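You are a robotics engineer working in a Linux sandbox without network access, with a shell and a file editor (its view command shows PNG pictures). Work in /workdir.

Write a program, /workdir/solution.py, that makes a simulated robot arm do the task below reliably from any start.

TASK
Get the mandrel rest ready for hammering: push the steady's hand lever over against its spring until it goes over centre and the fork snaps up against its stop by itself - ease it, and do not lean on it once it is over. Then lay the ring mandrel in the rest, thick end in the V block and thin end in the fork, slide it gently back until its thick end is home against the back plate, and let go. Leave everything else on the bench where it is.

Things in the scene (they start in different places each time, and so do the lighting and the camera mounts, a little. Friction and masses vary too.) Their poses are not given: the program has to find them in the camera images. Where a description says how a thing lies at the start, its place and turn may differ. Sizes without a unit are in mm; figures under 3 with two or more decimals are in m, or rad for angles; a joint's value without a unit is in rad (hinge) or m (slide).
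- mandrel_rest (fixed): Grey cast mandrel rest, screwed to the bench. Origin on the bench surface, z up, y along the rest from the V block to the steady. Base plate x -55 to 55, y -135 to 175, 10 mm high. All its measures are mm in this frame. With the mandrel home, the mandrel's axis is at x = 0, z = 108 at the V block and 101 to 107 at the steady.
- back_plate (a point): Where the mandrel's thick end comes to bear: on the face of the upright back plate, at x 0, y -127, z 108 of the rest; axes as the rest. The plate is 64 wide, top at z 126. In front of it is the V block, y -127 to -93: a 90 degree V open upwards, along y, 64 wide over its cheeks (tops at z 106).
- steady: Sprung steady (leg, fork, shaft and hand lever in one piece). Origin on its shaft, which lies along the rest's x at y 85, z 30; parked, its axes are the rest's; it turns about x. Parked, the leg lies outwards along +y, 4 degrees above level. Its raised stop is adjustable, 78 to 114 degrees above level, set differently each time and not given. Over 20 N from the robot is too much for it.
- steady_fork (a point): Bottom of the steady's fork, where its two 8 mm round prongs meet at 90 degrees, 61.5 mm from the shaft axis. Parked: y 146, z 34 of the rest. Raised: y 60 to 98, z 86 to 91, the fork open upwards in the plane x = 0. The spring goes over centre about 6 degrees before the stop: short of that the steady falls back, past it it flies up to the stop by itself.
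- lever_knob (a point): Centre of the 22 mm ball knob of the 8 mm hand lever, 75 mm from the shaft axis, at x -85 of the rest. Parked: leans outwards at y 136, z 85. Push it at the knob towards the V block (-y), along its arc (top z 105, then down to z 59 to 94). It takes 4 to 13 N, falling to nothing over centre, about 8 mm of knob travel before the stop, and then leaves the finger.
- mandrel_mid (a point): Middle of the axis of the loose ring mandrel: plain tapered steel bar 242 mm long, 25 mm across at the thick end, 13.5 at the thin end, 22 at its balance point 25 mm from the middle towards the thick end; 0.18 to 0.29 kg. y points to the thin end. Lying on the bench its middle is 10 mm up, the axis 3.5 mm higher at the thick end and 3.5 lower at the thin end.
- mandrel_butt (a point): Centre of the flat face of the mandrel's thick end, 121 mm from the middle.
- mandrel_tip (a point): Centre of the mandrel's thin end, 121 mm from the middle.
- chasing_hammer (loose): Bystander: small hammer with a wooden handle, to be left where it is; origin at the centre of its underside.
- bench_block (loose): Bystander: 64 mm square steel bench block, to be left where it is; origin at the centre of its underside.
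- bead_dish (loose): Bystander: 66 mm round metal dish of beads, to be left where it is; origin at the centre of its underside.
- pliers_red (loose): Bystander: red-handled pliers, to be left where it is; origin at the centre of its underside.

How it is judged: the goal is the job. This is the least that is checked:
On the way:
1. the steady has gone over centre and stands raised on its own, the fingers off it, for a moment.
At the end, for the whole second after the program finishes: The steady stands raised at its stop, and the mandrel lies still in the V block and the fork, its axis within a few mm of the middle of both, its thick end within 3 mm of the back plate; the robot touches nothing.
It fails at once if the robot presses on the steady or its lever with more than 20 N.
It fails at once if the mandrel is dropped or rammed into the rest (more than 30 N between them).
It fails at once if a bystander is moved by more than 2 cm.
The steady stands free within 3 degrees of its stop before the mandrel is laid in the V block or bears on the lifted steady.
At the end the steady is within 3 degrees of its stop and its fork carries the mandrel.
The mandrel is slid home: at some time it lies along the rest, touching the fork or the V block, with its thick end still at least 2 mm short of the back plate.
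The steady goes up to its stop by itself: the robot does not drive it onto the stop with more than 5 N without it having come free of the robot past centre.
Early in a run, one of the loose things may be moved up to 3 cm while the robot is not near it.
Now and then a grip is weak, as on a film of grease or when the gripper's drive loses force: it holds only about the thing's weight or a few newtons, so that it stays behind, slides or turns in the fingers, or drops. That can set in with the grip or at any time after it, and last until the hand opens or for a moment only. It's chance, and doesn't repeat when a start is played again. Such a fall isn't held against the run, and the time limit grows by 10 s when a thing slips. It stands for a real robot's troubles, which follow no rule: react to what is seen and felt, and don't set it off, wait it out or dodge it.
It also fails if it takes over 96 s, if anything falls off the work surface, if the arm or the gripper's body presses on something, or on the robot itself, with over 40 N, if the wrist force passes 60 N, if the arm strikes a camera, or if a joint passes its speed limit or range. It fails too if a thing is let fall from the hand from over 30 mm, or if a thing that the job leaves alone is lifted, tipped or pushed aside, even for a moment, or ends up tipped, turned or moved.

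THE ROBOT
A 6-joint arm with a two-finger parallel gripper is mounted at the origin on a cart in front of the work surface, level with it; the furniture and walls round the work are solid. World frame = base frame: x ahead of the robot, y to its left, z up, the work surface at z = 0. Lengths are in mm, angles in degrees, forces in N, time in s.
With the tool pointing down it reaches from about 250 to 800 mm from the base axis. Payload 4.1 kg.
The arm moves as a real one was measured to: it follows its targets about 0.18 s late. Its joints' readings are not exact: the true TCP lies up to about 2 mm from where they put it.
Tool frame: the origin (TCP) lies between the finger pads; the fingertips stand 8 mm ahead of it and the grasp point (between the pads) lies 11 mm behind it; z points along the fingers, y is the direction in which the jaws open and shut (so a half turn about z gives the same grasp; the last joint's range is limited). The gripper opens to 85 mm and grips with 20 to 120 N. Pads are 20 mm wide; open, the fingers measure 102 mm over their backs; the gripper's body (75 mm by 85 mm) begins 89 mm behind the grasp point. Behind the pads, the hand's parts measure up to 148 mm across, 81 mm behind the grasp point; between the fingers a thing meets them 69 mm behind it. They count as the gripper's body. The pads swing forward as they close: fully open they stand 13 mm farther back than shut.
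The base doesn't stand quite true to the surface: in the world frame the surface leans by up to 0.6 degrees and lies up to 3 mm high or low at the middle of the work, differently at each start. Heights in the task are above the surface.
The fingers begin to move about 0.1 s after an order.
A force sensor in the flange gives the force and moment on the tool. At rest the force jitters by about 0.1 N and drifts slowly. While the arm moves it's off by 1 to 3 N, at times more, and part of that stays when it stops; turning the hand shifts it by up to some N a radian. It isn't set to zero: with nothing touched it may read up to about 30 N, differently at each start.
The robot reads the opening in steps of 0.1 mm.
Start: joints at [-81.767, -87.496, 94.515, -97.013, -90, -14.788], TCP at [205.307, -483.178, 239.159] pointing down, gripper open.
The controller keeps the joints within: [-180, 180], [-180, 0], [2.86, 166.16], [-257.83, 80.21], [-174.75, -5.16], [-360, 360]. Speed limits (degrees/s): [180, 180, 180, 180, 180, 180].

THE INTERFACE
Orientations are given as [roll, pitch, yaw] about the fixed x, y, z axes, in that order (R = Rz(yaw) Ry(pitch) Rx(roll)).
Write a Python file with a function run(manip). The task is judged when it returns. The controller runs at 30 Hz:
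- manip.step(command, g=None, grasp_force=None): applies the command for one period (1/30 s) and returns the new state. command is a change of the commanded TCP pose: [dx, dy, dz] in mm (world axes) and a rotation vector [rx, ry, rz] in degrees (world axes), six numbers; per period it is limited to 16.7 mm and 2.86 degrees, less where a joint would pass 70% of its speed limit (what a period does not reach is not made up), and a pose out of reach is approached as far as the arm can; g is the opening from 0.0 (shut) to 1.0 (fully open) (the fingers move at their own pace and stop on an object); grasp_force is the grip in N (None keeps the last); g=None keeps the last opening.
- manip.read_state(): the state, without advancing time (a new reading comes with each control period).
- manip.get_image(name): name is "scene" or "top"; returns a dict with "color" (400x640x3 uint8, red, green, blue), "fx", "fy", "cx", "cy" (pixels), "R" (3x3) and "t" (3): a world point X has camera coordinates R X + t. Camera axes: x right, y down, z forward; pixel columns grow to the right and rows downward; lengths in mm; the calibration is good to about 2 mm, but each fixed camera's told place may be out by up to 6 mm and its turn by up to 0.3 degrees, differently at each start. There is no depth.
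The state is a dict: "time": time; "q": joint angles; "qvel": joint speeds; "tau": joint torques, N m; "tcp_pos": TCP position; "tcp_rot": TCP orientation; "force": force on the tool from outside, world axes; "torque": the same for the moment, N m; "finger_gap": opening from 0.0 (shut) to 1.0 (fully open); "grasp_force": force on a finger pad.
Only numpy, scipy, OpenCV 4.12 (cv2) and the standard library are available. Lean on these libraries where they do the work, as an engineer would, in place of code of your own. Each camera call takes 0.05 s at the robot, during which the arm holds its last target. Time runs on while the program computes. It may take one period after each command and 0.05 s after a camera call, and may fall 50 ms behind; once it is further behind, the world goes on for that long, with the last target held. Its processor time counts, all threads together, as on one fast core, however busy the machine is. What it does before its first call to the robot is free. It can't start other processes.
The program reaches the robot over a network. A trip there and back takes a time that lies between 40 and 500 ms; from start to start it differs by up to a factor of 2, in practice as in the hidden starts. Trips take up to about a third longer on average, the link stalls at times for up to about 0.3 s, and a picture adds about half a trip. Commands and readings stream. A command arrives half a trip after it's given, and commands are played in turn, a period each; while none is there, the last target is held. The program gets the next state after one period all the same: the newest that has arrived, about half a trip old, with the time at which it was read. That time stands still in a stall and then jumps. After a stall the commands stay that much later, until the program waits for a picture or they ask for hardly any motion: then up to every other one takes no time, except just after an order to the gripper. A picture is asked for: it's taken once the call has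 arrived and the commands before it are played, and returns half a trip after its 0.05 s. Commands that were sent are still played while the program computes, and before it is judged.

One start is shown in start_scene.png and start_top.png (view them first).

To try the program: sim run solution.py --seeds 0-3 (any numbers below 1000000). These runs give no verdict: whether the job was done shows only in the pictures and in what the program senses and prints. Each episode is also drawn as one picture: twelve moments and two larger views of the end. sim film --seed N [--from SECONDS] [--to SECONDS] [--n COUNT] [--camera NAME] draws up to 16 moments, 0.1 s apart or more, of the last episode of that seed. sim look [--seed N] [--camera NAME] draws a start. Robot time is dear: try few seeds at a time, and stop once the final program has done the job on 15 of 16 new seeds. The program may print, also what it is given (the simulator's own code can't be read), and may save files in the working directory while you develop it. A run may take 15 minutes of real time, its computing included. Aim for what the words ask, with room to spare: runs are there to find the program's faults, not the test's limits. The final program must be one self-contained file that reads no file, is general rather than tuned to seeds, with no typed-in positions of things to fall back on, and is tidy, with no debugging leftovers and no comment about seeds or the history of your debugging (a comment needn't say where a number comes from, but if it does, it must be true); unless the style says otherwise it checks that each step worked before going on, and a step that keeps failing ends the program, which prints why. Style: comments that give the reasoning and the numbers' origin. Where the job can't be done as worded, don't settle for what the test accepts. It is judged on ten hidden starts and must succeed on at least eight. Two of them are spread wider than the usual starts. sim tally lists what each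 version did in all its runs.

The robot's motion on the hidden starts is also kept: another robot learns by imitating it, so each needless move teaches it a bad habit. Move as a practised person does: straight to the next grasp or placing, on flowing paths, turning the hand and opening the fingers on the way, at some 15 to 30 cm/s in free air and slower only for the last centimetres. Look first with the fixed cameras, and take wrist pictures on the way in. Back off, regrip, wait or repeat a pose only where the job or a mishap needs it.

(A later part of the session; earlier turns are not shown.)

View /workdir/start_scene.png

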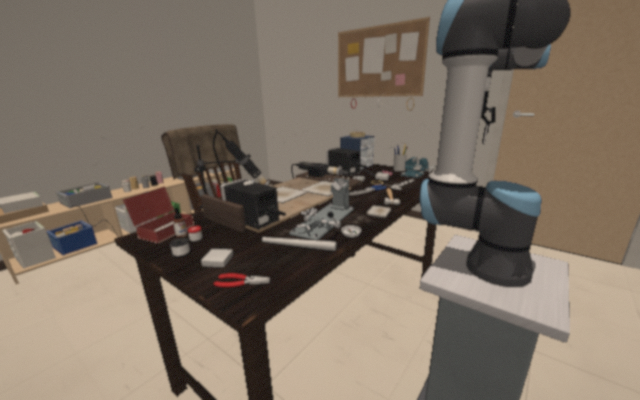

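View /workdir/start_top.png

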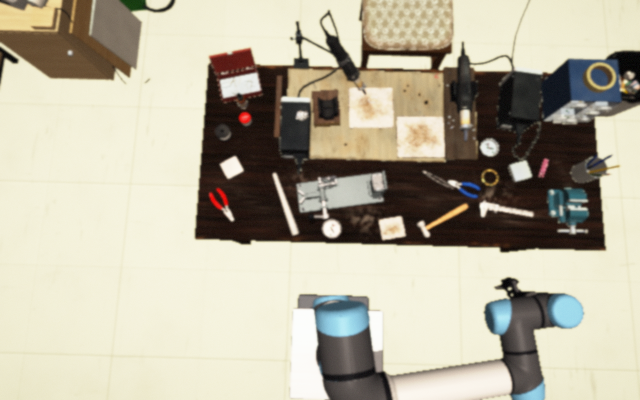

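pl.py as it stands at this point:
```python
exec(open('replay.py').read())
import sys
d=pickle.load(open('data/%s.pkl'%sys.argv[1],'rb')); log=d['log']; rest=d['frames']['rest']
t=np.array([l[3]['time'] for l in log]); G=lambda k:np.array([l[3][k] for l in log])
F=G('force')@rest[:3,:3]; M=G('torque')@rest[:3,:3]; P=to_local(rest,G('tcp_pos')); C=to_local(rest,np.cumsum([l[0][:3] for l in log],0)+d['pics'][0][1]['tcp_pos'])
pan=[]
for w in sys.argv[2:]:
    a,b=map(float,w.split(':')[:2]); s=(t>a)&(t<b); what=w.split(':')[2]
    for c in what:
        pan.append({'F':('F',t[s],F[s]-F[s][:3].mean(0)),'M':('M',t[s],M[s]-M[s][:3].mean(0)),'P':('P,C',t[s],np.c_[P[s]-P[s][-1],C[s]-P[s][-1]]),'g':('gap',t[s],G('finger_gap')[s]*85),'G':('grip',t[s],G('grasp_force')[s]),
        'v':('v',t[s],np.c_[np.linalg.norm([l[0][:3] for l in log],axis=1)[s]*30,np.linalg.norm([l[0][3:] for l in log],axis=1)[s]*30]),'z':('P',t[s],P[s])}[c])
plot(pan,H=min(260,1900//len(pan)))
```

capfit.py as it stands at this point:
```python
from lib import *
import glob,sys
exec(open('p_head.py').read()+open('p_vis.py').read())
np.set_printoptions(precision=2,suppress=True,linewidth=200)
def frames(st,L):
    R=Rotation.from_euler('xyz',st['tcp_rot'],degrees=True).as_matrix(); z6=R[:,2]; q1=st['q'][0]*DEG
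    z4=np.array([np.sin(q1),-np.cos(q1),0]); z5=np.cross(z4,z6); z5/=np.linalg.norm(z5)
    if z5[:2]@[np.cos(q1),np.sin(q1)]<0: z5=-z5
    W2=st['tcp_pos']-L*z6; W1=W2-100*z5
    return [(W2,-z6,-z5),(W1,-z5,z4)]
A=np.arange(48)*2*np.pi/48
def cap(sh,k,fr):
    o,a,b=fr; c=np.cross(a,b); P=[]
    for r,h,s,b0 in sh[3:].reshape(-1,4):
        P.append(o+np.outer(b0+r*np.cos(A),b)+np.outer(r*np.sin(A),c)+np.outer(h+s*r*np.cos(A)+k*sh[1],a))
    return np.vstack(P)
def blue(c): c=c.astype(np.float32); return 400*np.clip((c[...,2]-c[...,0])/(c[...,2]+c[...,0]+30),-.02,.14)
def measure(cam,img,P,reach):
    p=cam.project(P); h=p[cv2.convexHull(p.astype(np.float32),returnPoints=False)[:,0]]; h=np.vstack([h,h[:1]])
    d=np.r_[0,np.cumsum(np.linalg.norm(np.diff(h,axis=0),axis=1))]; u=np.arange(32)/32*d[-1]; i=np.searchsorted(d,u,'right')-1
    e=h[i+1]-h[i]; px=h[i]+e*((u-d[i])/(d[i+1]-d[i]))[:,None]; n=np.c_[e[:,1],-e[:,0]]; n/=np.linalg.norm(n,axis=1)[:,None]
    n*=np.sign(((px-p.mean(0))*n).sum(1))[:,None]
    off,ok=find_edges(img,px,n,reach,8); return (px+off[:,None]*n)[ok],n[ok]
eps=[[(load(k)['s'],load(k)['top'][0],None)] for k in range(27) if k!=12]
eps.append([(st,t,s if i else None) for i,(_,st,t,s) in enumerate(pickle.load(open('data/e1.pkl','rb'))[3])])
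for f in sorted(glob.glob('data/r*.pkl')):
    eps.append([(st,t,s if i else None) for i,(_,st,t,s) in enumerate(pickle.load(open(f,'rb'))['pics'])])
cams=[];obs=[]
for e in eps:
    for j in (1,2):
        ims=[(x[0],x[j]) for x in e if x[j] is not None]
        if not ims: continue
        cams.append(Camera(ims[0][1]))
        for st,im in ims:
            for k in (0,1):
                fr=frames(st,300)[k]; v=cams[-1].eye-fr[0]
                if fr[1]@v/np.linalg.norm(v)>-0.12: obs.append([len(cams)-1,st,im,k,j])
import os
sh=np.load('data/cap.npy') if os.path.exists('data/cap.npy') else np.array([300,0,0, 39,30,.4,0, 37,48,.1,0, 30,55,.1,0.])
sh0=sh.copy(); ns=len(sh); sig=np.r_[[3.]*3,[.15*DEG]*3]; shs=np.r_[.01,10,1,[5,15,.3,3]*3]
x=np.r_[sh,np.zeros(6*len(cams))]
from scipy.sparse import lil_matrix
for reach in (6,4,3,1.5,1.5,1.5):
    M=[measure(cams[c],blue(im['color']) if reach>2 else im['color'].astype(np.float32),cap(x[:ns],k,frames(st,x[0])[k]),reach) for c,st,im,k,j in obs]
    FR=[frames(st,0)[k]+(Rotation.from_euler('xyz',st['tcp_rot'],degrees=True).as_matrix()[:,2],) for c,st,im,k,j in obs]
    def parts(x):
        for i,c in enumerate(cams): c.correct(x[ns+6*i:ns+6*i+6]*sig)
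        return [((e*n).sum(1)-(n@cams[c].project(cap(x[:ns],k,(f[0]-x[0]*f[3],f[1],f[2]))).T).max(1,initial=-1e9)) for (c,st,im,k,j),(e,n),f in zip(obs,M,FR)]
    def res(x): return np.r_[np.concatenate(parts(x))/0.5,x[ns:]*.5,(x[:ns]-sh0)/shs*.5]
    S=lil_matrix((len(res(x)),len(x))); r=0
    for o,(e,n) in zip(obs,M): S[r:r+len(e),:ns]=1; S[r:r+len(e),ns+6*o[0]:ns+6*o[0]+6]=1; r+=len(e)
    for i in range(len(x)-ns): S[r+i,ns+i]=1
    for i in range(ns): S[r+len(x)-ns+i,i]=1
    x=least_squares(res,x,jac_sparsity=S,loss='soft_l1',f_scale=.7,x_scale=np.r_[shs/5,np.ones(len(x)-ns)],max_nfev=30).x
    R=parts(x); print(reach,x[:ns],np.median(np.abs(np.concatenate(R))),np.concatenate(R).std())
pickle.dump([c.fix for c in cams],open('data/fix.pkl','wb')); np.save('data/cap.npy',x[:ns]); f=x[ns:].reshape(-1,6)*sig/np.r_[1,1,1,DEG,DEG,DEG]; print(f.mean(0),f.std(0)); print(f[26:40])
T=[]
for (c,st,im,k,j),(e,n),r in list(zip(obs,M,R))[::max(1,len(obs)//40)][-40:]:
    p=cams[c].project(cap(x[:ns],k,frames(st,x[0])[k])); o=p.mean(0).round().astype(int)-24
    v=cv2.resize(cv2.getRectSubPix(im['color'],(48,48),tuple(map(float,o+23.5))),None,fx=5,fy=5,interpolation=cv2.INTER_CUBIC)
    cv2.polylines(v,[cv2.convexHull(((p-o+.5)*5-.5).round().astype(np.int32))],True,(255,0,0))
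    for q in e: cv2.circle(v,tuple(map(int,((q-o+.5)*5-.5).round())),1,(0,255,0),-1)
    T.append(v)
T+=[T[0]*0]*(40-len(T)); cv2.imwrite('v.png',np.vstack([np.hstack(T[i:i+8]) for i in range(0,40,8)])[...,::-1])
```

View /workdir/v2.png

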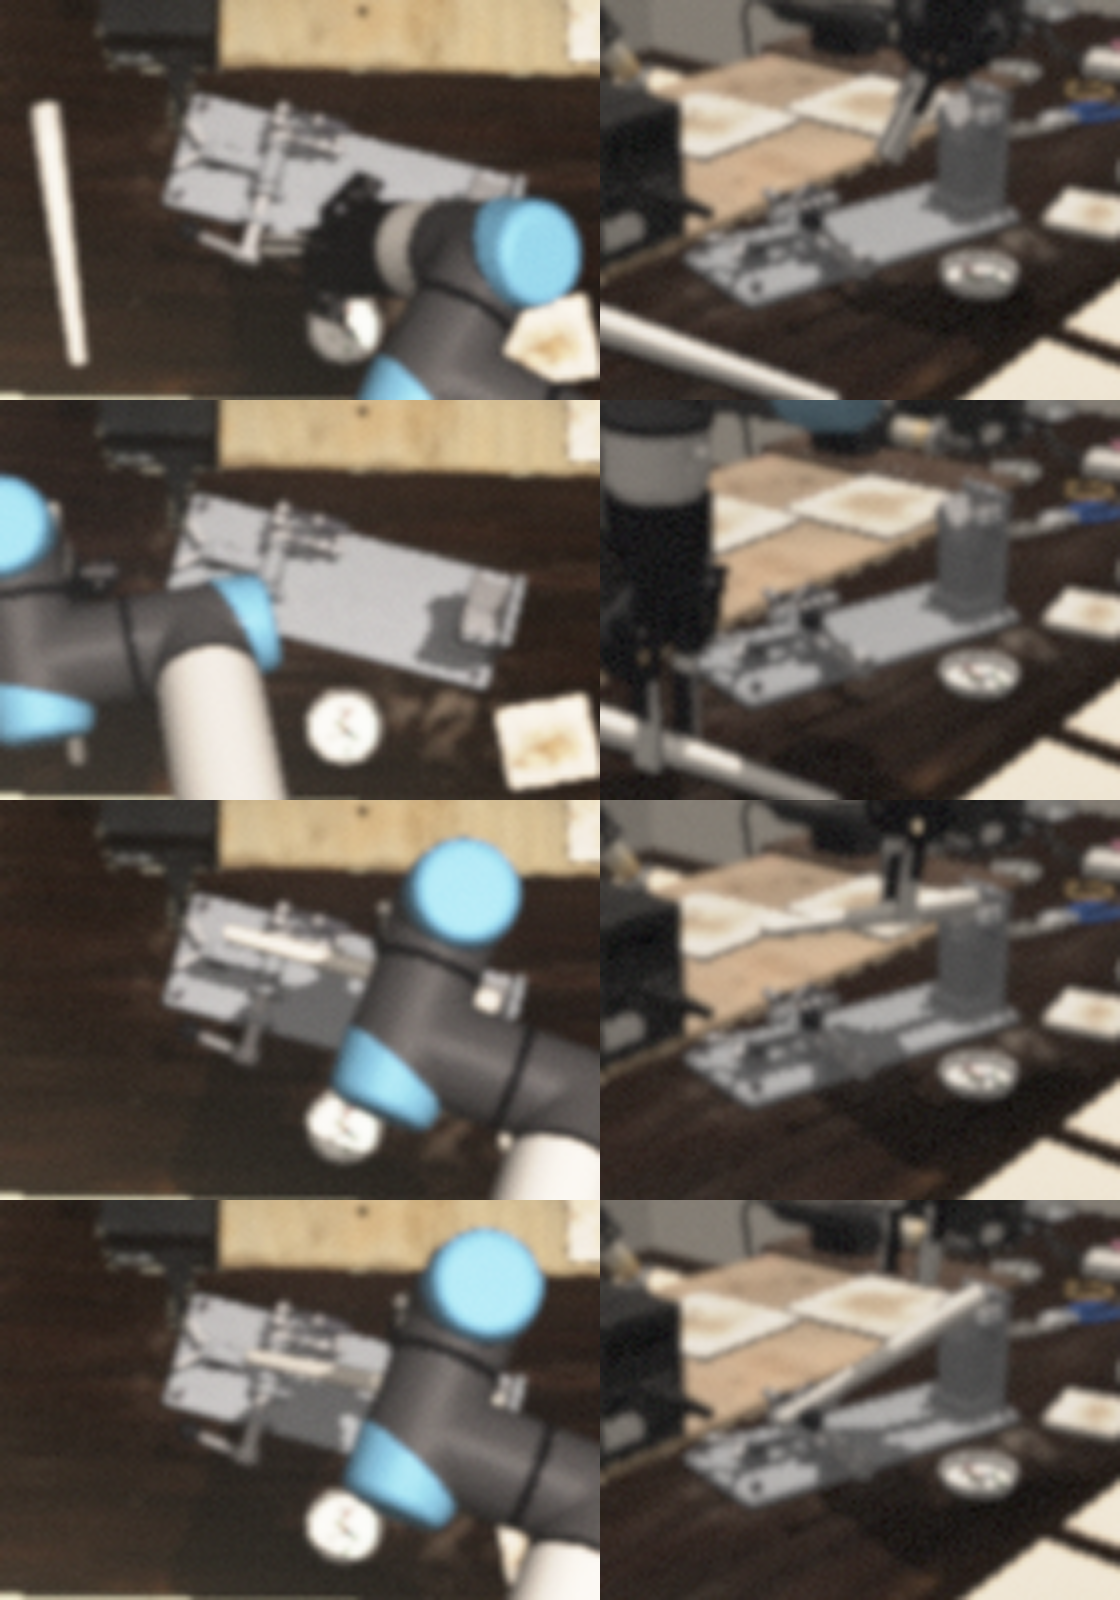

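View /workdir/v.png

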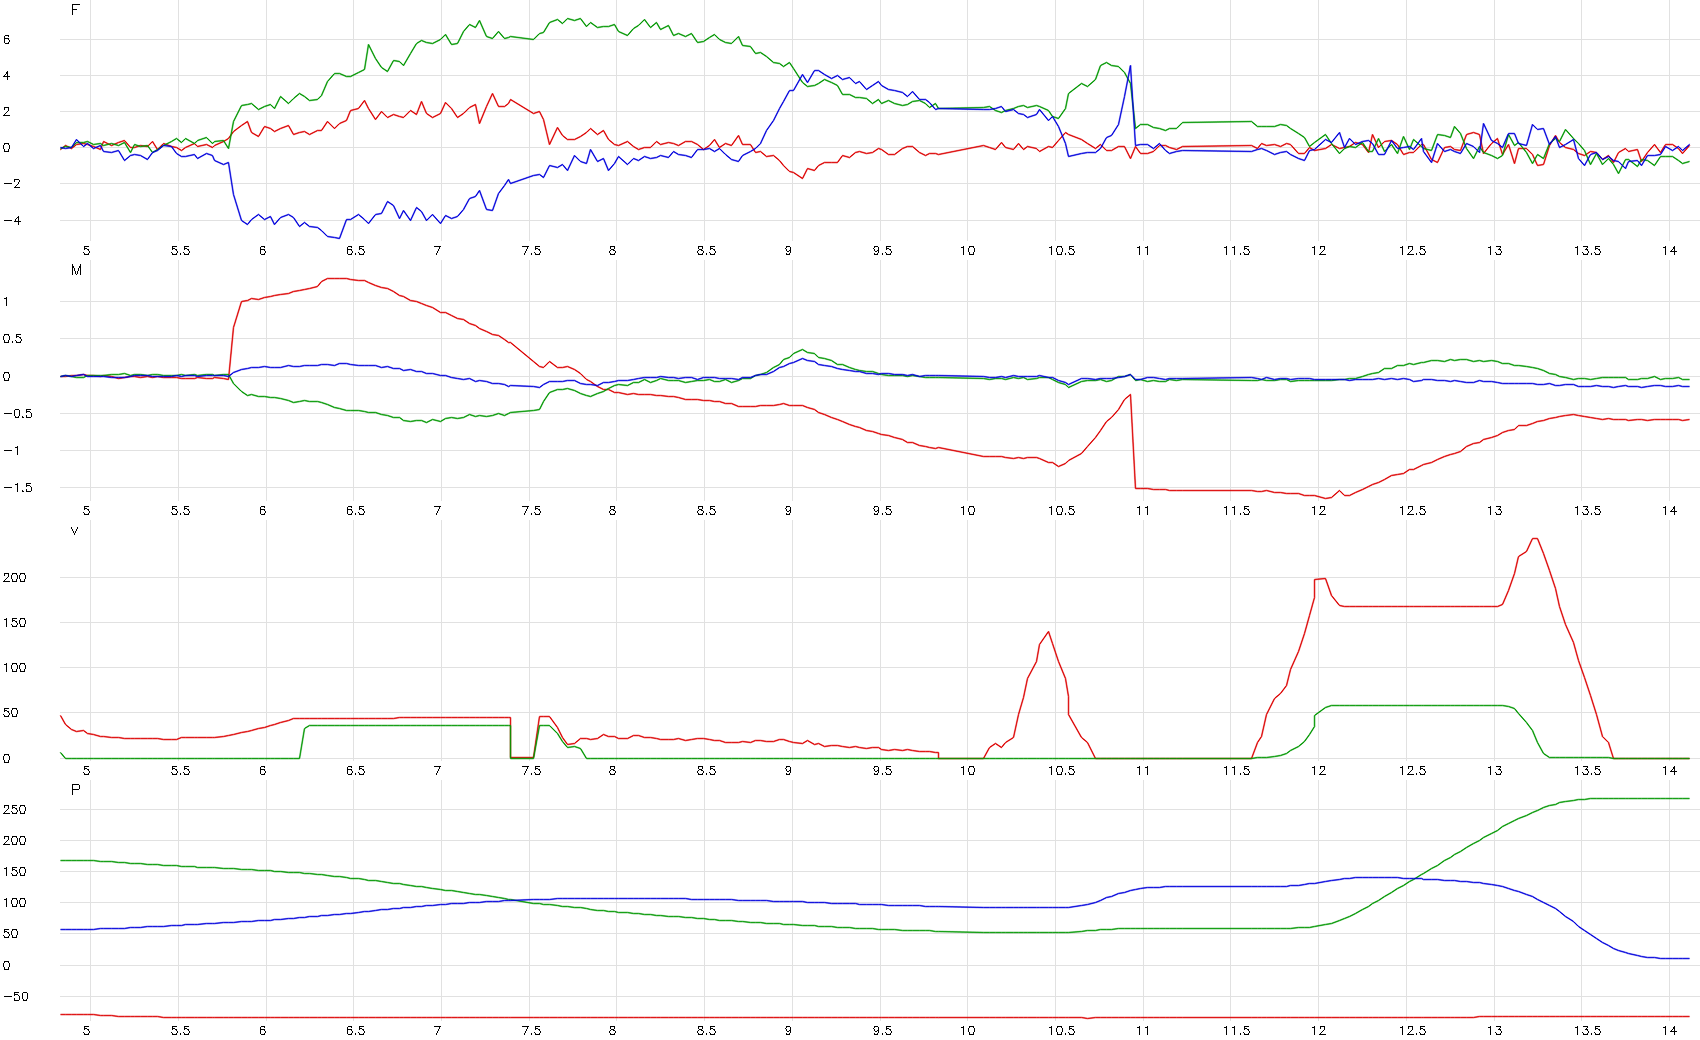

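```bash
cd /workdir; cat > lev.py <<'E'
exec(open('replay.py').read())
import glob,sys,os
pan=[];CUR={}
for f in (['data/%s.pkl'%a for a in sys.argv[1:]] or sorted(glob.glob('data/r*.pkl'),key=os.path.getmtime)):
    d=pickle.load(open(f,'rb')); log=d['log']; rest=d['frames']['rest']; k0,k1=d['pics'][1][0],d['pics'][2][0]
    M0=np.mean([l[3]['torque'] for l in log[k0-4:k0]],0)@rest[:3,0]; A=[];Fo=[];tp=-1;first=None
    for l in log[k0:k1]:
        st=l[3]
        if st['time']==tp: continue
        tp=st['time']; P=to_local(rest,st['tcp_pos']); z=Rotation.from_euler('xyz',st['tcp_rot'],degrees=True).as_matrix()[:,2]@rest[:3,:3]; lean=np.arctan2(z[1],-z[2])
        k=P-frame(turn=(lean,0,0))[:3,:3]@[0,21,0]; a=np.arctan2(k[2]-30,k[1]-85)/DEG
        fo=(st['torque']@rest[:3,0]-M0-1.52*(np.sin(-20*DEG)-np.sin(lean)))/.29
        if A and a<max(A)-.3: break
        A.append(a);Fo.append(fo)
    fin=(log[k1-1][3]['torque']@rest[:3,0]-M0-1.52*(np.sin(-20*DEG)-np.sin(32*DEG)))/.29
    A=np.array(A);Fo=np.array(Fo); s=A>A[-1]-14; CUR[f]=(A,Fo)
    pan.append((f+' free %.2f'%fin,A[s],np.c_[Fo[s],Fo[s]*0+fin]))
plot(pan,H=min(240,1900//len(pan)))
E
python3 lev.py
```

View /workdir/v.png

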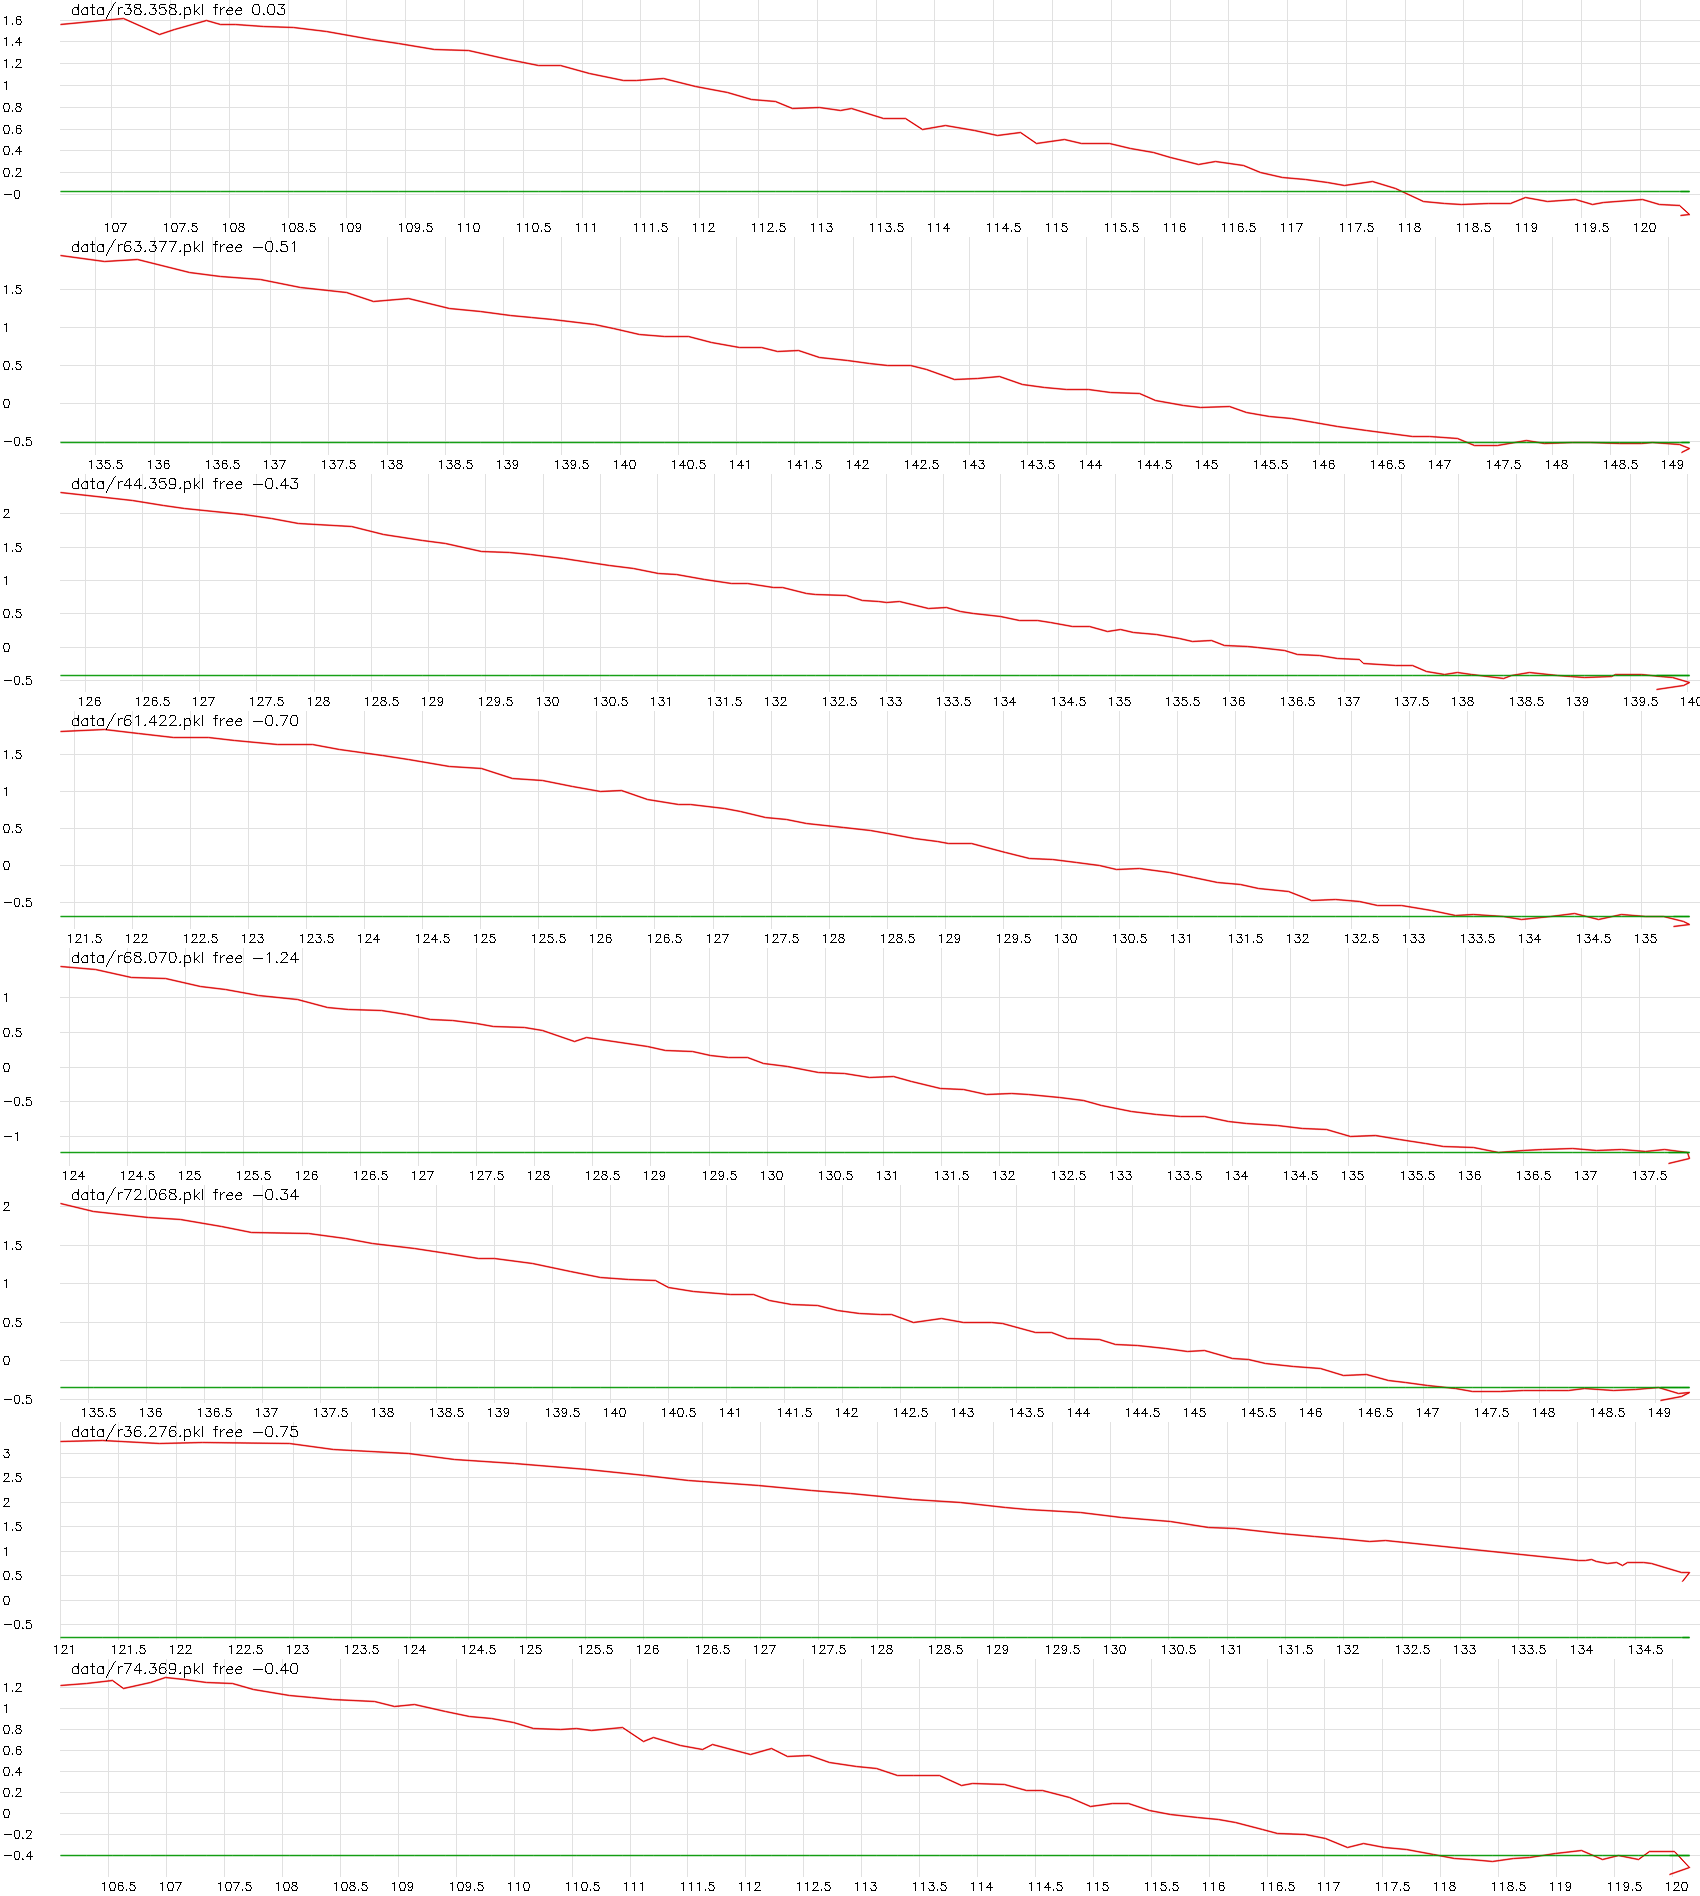

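```bash
cd /workdir; cat > zt.py <<'E'
exec(open('replay.py').read())
T={'r38.358':5.73,'r63.377':4.0,'r68.070':10.33,'r61.422':5.79,'r72.068':10.06,'r44.359':5.44,'r36.276':6.92,'r74.369':7.97}
D={n:pickle.load(open('data/%s.pkl'%n,'rb')) for n in T}
def upper(eye):
    p,o=mandrel_flanks(eye); k=o[:,2]>0; return p[k],o[k]
def go(extra=(),outl=mandrel_flanks,far=True,show=False):
    E=[];X=[]
    for n,z in T.items():
        P=D[n]['pics']; a=FA(); s=Survey(a); a.set(P[0]); s.look('top'); s.find_rest()
        for i in (1,)+tuple(extra)+(2,): a.set(P[i]); s.look('top','scene'); s.adjust()
        if far: s.add_side_view('rest',rest_far_edge)
        s.find_mandrel(); s.edges['mandrel']=s.edges['mandrel'][:1]; s.add_side_view('mandrel',outl); s.adjust()
        g=to_world(s.frame_of('mandrel'),(0,-25,-10.72)); E.append(g[2]-(z-6.6)); X.append(s.frame_of('rest')[:3,3]-D[n]['frames']['rest'][:3,3])
        if show:
            print(n,g,z-6.6,[[round(float(e.found.mean()),2) for e,_ in v] for v in s.edges.values()],s.errors)
            print('   ',[('t' if e.camera is s.cameras['top'] else 's')+str(np.linalg.lstsq(e.normals,edge_misfit(e,F),rcond=None)[0]) for e,F,_ in s.caps])
    E=np.array(E); print(E,E.mean().round(2),E.std().round(2),'rest shift',np.mean(X,0),np.std(X,0))
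if __name__=='__main__':
    go(show=True); go(outl=upper); go(far=False); go((3,)); go((3,4,5)); go((3,4,5),upper)
E
python3 zt.py
```

```text
r38.358 [449.69 309.39   2.11] -0.8699999999999992 [[0.97, 0.7], [1.0, 0.98]] {'top': array([ 0.19, -0.08, -0.55,  0.25,  0.95, -1.47]), 'scene': array([-0.92, -0.35,  1.06, -1.07, -0.11, -0.64]), 'bench': array([-0.  ,  0.  ,  0.98, -0.02,  0.21, -0.  ])}
    ['t[-0.38 -0.1 ]', 't[0.09 0.5 ]', 't[-0.47 -0.01]', 't[ 0.3  -0.05]', 's[-0.3  0.2]', 's[0.14 0.17]', 't[ 0.05 -0.36]', 't[0.49 0.07]', 's[ 0.27 -0.12]']
r63.377 [504.31 197.08   0.46] -2.5999999999999996 [[0.99], [1.0, 1.0]] {'top': array([-0.79,  0.22,  0.48,  0.25, -0.55,  1.17]), 'scene': array([ 0.14, -0.26,  1.3 , -0.9 ,  0.48,  0.29]), 'bench': array([-0.  , -0.  ,  0.17,  0.07,  0.04, -0.  ])}
    ['t[-0.27 -0.34]', 't[0.14 0.46]', 't[-0.31 -0.03]', 't[-0.06 -0.05]', 's[-0.31  0.19]', 's[0.34 0.14]', 't[-0.02 -0.27]', 't[0.36 0.21]', 's[-0.1  -0.26]']
r68.070 [594.84 294.4   -0.58] 3.7300000000000004 [[1.0, 0.7], [0.96]] {'top': array([-0.52, -0.  ,  0.36, -1.11,  0.61, -0.6 ]), 'scene': array([-1.64,  0.1 , -0.21,  0.49, -1.19,  0.21]), 'bench': array([-0.  , -0.  , -0.25, -0.05,  0.11, -0.  ])}
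    ['t[-0.36 -0.11]', 't[0.14 0.39]', 't[-0.21 -0.18]', 't[-0.05  0.01]', 's[-0.04  0.13]', 's[ 0.13 -0.23]', 't[-0.01 -0.07]', 't[0.44 0.24]', 's[-0.06  0.07]']
r61.422 [567.41 158.92   1.24] -0.8099999999999996 [[1.0, 0.73], [1.0, 1.0]] {'top': array([-0.66,  0.11,  0.55,  0.43, -0.03,  0.07]), 'scene': array([ 0.06,  0.51,  0.78, -1.2 ,  0.49, -0.05]), 'bench': array([-0.  ,  0.  ,  0.52,  0.19, -0.03,  0.  ])}
    ['t[-0.18 -0.28]', 't[0.05 0.36]', 't[-0.28 -0.11]', 't[ 0.04 -0.03]', 's[-0.25  0.07]', 's[0.15 0.1 ]', 't[-0.06 -0.09]', 't[0.43 0.26]', 's[ 0.08 -0.06]']
r72.068 [486.4  400.29   1.37] 3.460000000000001 [[0.99, 0.7], [0.96, 0.92]] {'top': array([ 0.53, -0.82,  0.  ,  0.82,  0.5 , -0.79]), 'scene': array([ 1.5 ,  0.24,  0.79, -0.08,  0.6 , -0.22]), 'bench': array([-0.  , -0.  ,  0.25,  0.4 ,  0.17, -0.  ])}
    ['t[-0.25 -0.1 ]', 't[0.2  0.43]', 't[-0.2   0.33]', 't[-0.85 -0.86]', 's[-0.11  0.22]', 's[0.24 0.01]', 't[-0.11  0.07]', 't[0.4  0.45]', 's[-0.21 -0.24]']
r44.359 [461.76 229.82  -0.32] -1.1599999999999993 [[0.97, 0.67], [0.98, 1.0]] {'top': array([-1.3 ,  0.42,  0.62,  1.01, -0.74,  0.7 ]), 'scene': array([-1.96,  0.51,  1.59, -1.12, -0.23, -1.05]), 'bench': array([ 0.  , -0.  ,  0.01, -0.22, -0.26, -0.  ])}
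    ['t[-0.39 -0.42]', 't[0.37 0.52]', 't[-0.32  0.13]', 't[-0.43 -0.19]', 's[-0.03  0.2 ]', 's[ 0.07 -0.19]', 't[ 0.06 -0.14]', 't[0.21 0.09]', 's[ 0.23 -0.02]']
r36.276 [559.32 264.29   2.93] 0.3200000000000003 [[0.96, 0.83], [1.0, 0.92]] {'top': array([-0.44,  0.19,  1.21, -1.26,  1.88, -0.61]), 'scene': array([-0.73,  1.3 ,  0.62, -0.82, -0.27, -0.77]), 'bench': array([0.  , 0.  , 1.14, 0.55, 0.54, 0.  ])}
    ['t[-0.46 -0.2 ]', 't[0.32 0.51]', 't[-0.4  -0.23]', 't[ 0.25 -0.  ]', 's[-0.37 -0.04]', 's[ 0.18 -0.06]', 't[-0.08 -0.01]', 't[0.6  0.32]', 's[0.11 0.31]']
r74.369 [452.27 223.44   0.34] 1.37 [[0.99, 0.77], [1.0]] {'top': array([ 0.57, -1.15, -0.51,  0.6 ,  2.06,  0.46]), 'scene': array([ 0.65, -0.69,  1.44, -0.31, -0.09,  0.69]), 'bench': array([-0.  ,  0.  ,  0.15,  0.02,  0.02, -0.  ])}
    ['t[-0.38 -0.23]', 't[0.22 0.36]', 't[-0.3   0.11]', 't[ 0.05 -0.12]', 's[-0.38  0.22]', 's[0.08 0.06]', 't[-0.1  -0.16]', 't[0.47 0.33]', 's[ 0.07 -0.16]']
[ 2.98  3.06 -4.31  2.05 -2.09  0.84  2.61 -1.03] 0.51 2.54 rest shift [ 0.11  0.09 -0.48] [0.21 0.15 0.82]
[ 0.98  3.06  0.9   1.66 -2.08  1.55  0.63  0.04] 0.84 1.38 rest shift [ 0.11  0.13 -0.46] [0.17 0.21 0.66]
[ 3.58  3.06 -3.47  1.59 -2.02  1.99  3.04 -1.  ] 0.85 2.48 rest shift [-0.23 -0.1  -0.28] [0.83 0.85 0.78]
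[ 3.69  3.19  0.64  1.21 -1.87  0.75  2.27 -0.94] 1.12 1.79 rest shift [-0.44 -0.16 -0.16] [0.5  0.28 0.58]
[ 4.16  3.03 -4.12  1.01 -1.8   0.18  2.63 -1.07] 0.5 2.59 rest shift [-0.7  -0.27 -0.49] [0.88 0.69 0.87]
[ 1.88  3.11  1.02  0.51 -1.79  0.91  0.53  0.43] 0.83 1.3 rest shift [-0.7  -0.21 -0.48] [0.73 0.61 0.59]
```

```bash
cd /workdir; cat > ih.py <<'E'
exec(open('replay.py').read())
S={'r38.358':12,'r63.377':3,'r68.070':0,'r61.422':8,'r72.068':17,'r44.359':20,'r36.276':21,'r74.369':24}
def bar_evidence(camera, colour, empty, middles, axes):
    y=np.r_[-116:-44:8,-4:120:8][None,:,None]
    side=unit(np.cross(axes,camera.eye-middles))[:,None]
    line=middles[:,None]+y*axes[:,None]; r=mandrel_radius(y)
    change=np.linalg.norm(colour-empty,axis=2)
    def new_edge(s):
        inner,outer=(camera.project(line+s*(r+d)*side) for d in (-3.5,3.5))
        step=[np.linalg.norm(sample(im,inner)-sample(im,outer),axis=2) for im in (colour,empty)]
        return np.clip(step[0]-step[1],0,30)
    covered=np.minimum(camera.sample(change,line),30)
    return (covered+new_edge(1)+new_edge(-1)).mean(axis=1)/90
pan=[]
for n,k in S.items():
    d=pickle.load(open('data/%s.pkl'%n,'rb')); a=FA(); rest=d['frames']['rest']
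    for i in (4,):
        a.set(d['pics'][i]); cam=Camera(a.p[3]); cam.pose=d['cams']['scene']; B=load(k)['scene'][0]['color'].astype(np.float32); I=a.p[3]['color'].astype(np.float32)
        tool=a.tool(); x=tool[:3,0]*np.sign(tool[:3,0]@rest[:3,1]); z=-tool[:3,2]
        t0=time.process_time()
        Pp,Dz=np.meshgrid(np.arange(-60,61,1.5)*DEG,np.arange(-10,7,2.),indexing='ij'); p=Pp.ravel()[:,None]
        ax=np.cos(p)*x+np.sin(p)*z; mid=tool[:3,3]+Dz.ravel()[:,None]*z+25*ax
        sc=bar_evidence(cam,I,B,mid,ax).reshape(Pp.shape); j=sc.argmax()
        print(n,k,Pp.flat[j]/DEG,Dz.flat[j],sc.max(),time.process_time()-t0)
        pan.append((n,Pp[:,0]/DEG,sc.max(1)))
plot(pan,W=900,H=170)
E
python3 ih.py
cat > pad.py <<'E'
exec(open('replay.py').read())
import glob
def ratio(cam,im,rest):
    g=grey(im.astype(np.float32)); 
    P=lambda pts:cam.sample(g,to_world(rest,[pts]))[0]
    pad=P([[x,y,20] for x in(-4,0,4) for y in (133,137,141)]); ring=P([[x,y,10] for x in(-30,-24,24,30) for y in (125,135,145)])
    stub=P([SHAFT+r*np.array([0,np.cos(47*DEG),np.sin(47*DEG)]) for r in (30,40,50)])
    return pad.mean()/np.median(ring),pad.max()/np.median(ring),stub.mean()
o=[]
for k in range(27):
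    a=FA(); d=load(k); a.set((0,d['s'],d['top'][0],None)); s=Survey(a); s.look('top'); s.find_rest(); o.append(ratio(s.cameras['top'],d['top'][0]['color'],s.frame_of('rest')))
print(np.array(o).T)
for f in glob.glob('data/r*.pkl'):
    d=pickle.load(open(f,'rb')); cam=Camera(d['pics'][0][2]); cam.pose=d['cams']['top']; print(f,*[np.array(ratio(cam,p[2]['color'],d['frames']['rest'])) for p in d['pics'] if p[2] and p is not d['pics'][1]])
E
python3 pad.py
```

View /workdir/v.png

```text
r38.358 12 -3.0 -2.0 0.77233803 0.022011510000000012
r63.377 3 -1.5 4.0 0.7599957 0.02050601899999993
r68.070 0 0.0 2.0 0.69319427 0.02105834799999995
r61.422 8 4.5 -6.0 0.6561399 0.01960033399999994
r72.068 17 0.0 6.0 0.74032146 0.019985130000000018
r44.359 20 -4.5 6.0 0.7868976 0.017354781999999958
r36.276 21 -4.5 0.0 0.7652735 0.01771129199999999
r74.369 24 -7.499999999999999 -4.0 0.75490046 0.016817641000000272
[[  0.86   0.84   0.84   0.83   0.86   0.86   0.84   0.82   0.82   0.81   0.89   0.91   0.89   0.85   0.92   0.87   0.85   0.83   0.87   0.86   0.97   0.86   0.9    0.88   0.86   1.09   0.84]
 [  0.96   0.97   0.99   0.92   0.98   0.98   0.96   0.95   0.92   0.94   1.03   1.03   0.99   0.96   1.01   1.01   1.01   0.98   0.99   0.98   1.04   0.98   0.98   1.03   0.96   1.25   0.96]
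 [146.05 140.8   98.63 142.63 155.57 161.77 165.28 143.76 167.31 159.22 147.55 111.21 166.63 158.46 156.5  187.29 171.53 131.25 137.38 152.75 215.04 141.   170.51 103.76 173.54 124.18 143.21]]
data/r72.068.pkl [  0.83   0.98 131.77] [ 0.37  0.5  55.19] [ 0.37  0.5  55.39] [ 0.37  0.5  55.93] [ 0.38  0.5  56.12]
data/r44.359.pkl [  0.97   1.05 214.68] [ 0.35  0.47 21.56] [ 0.38  0.47 22.08] [ 0.37  0.44 21.21] [ 0.39  0.47 21.86]
data/r38.358.pkl [  0.88   0.99 167.75] [ 0.32  0.48 26.23] [ 0.32  0.49 24.54] [ 0.3   0.48 26.94] [ 0.3   0.48 26.92]
data/r74.369.pkl [  0.86   0.96 173.74] [ 0.42  0.61 67.54] [ 0.42  0.62 69.16] [ 0.42  0.61 68.16] [ 0.42  0.62 67.  ]
data/r63.377.pkl [  0.83   0.92 142.94] [ 0.34  0.48 47.65] [ 0.35  0.48 49.18] [ 0.34  0.48 48.28] [ 0.35  0.48 48.93]
data/r61.422.pkl [  0.81   0.92 166.82] [ 0.34  0.51 39.14] [  0.47   0.64 181.13] [ 0.32  0.5  35.11] [ 0.34  0.51 35.53]
data/r68.070.pkl [  0.82   0.96 144.01] [ 0.35  0.5  41.9 ] [ 0.35  0.5  42.26] [ 0.34  0.5  43.15] [ 0.34  0.5  41.6 ]
data/r36.276.pkl [  0.83   0.98 137.86] [  0.83   0.98 138.02] [  0.92   1.08 127.45] [  0.81   0.99 135.18] [  0.83   0.98 129.34]
```

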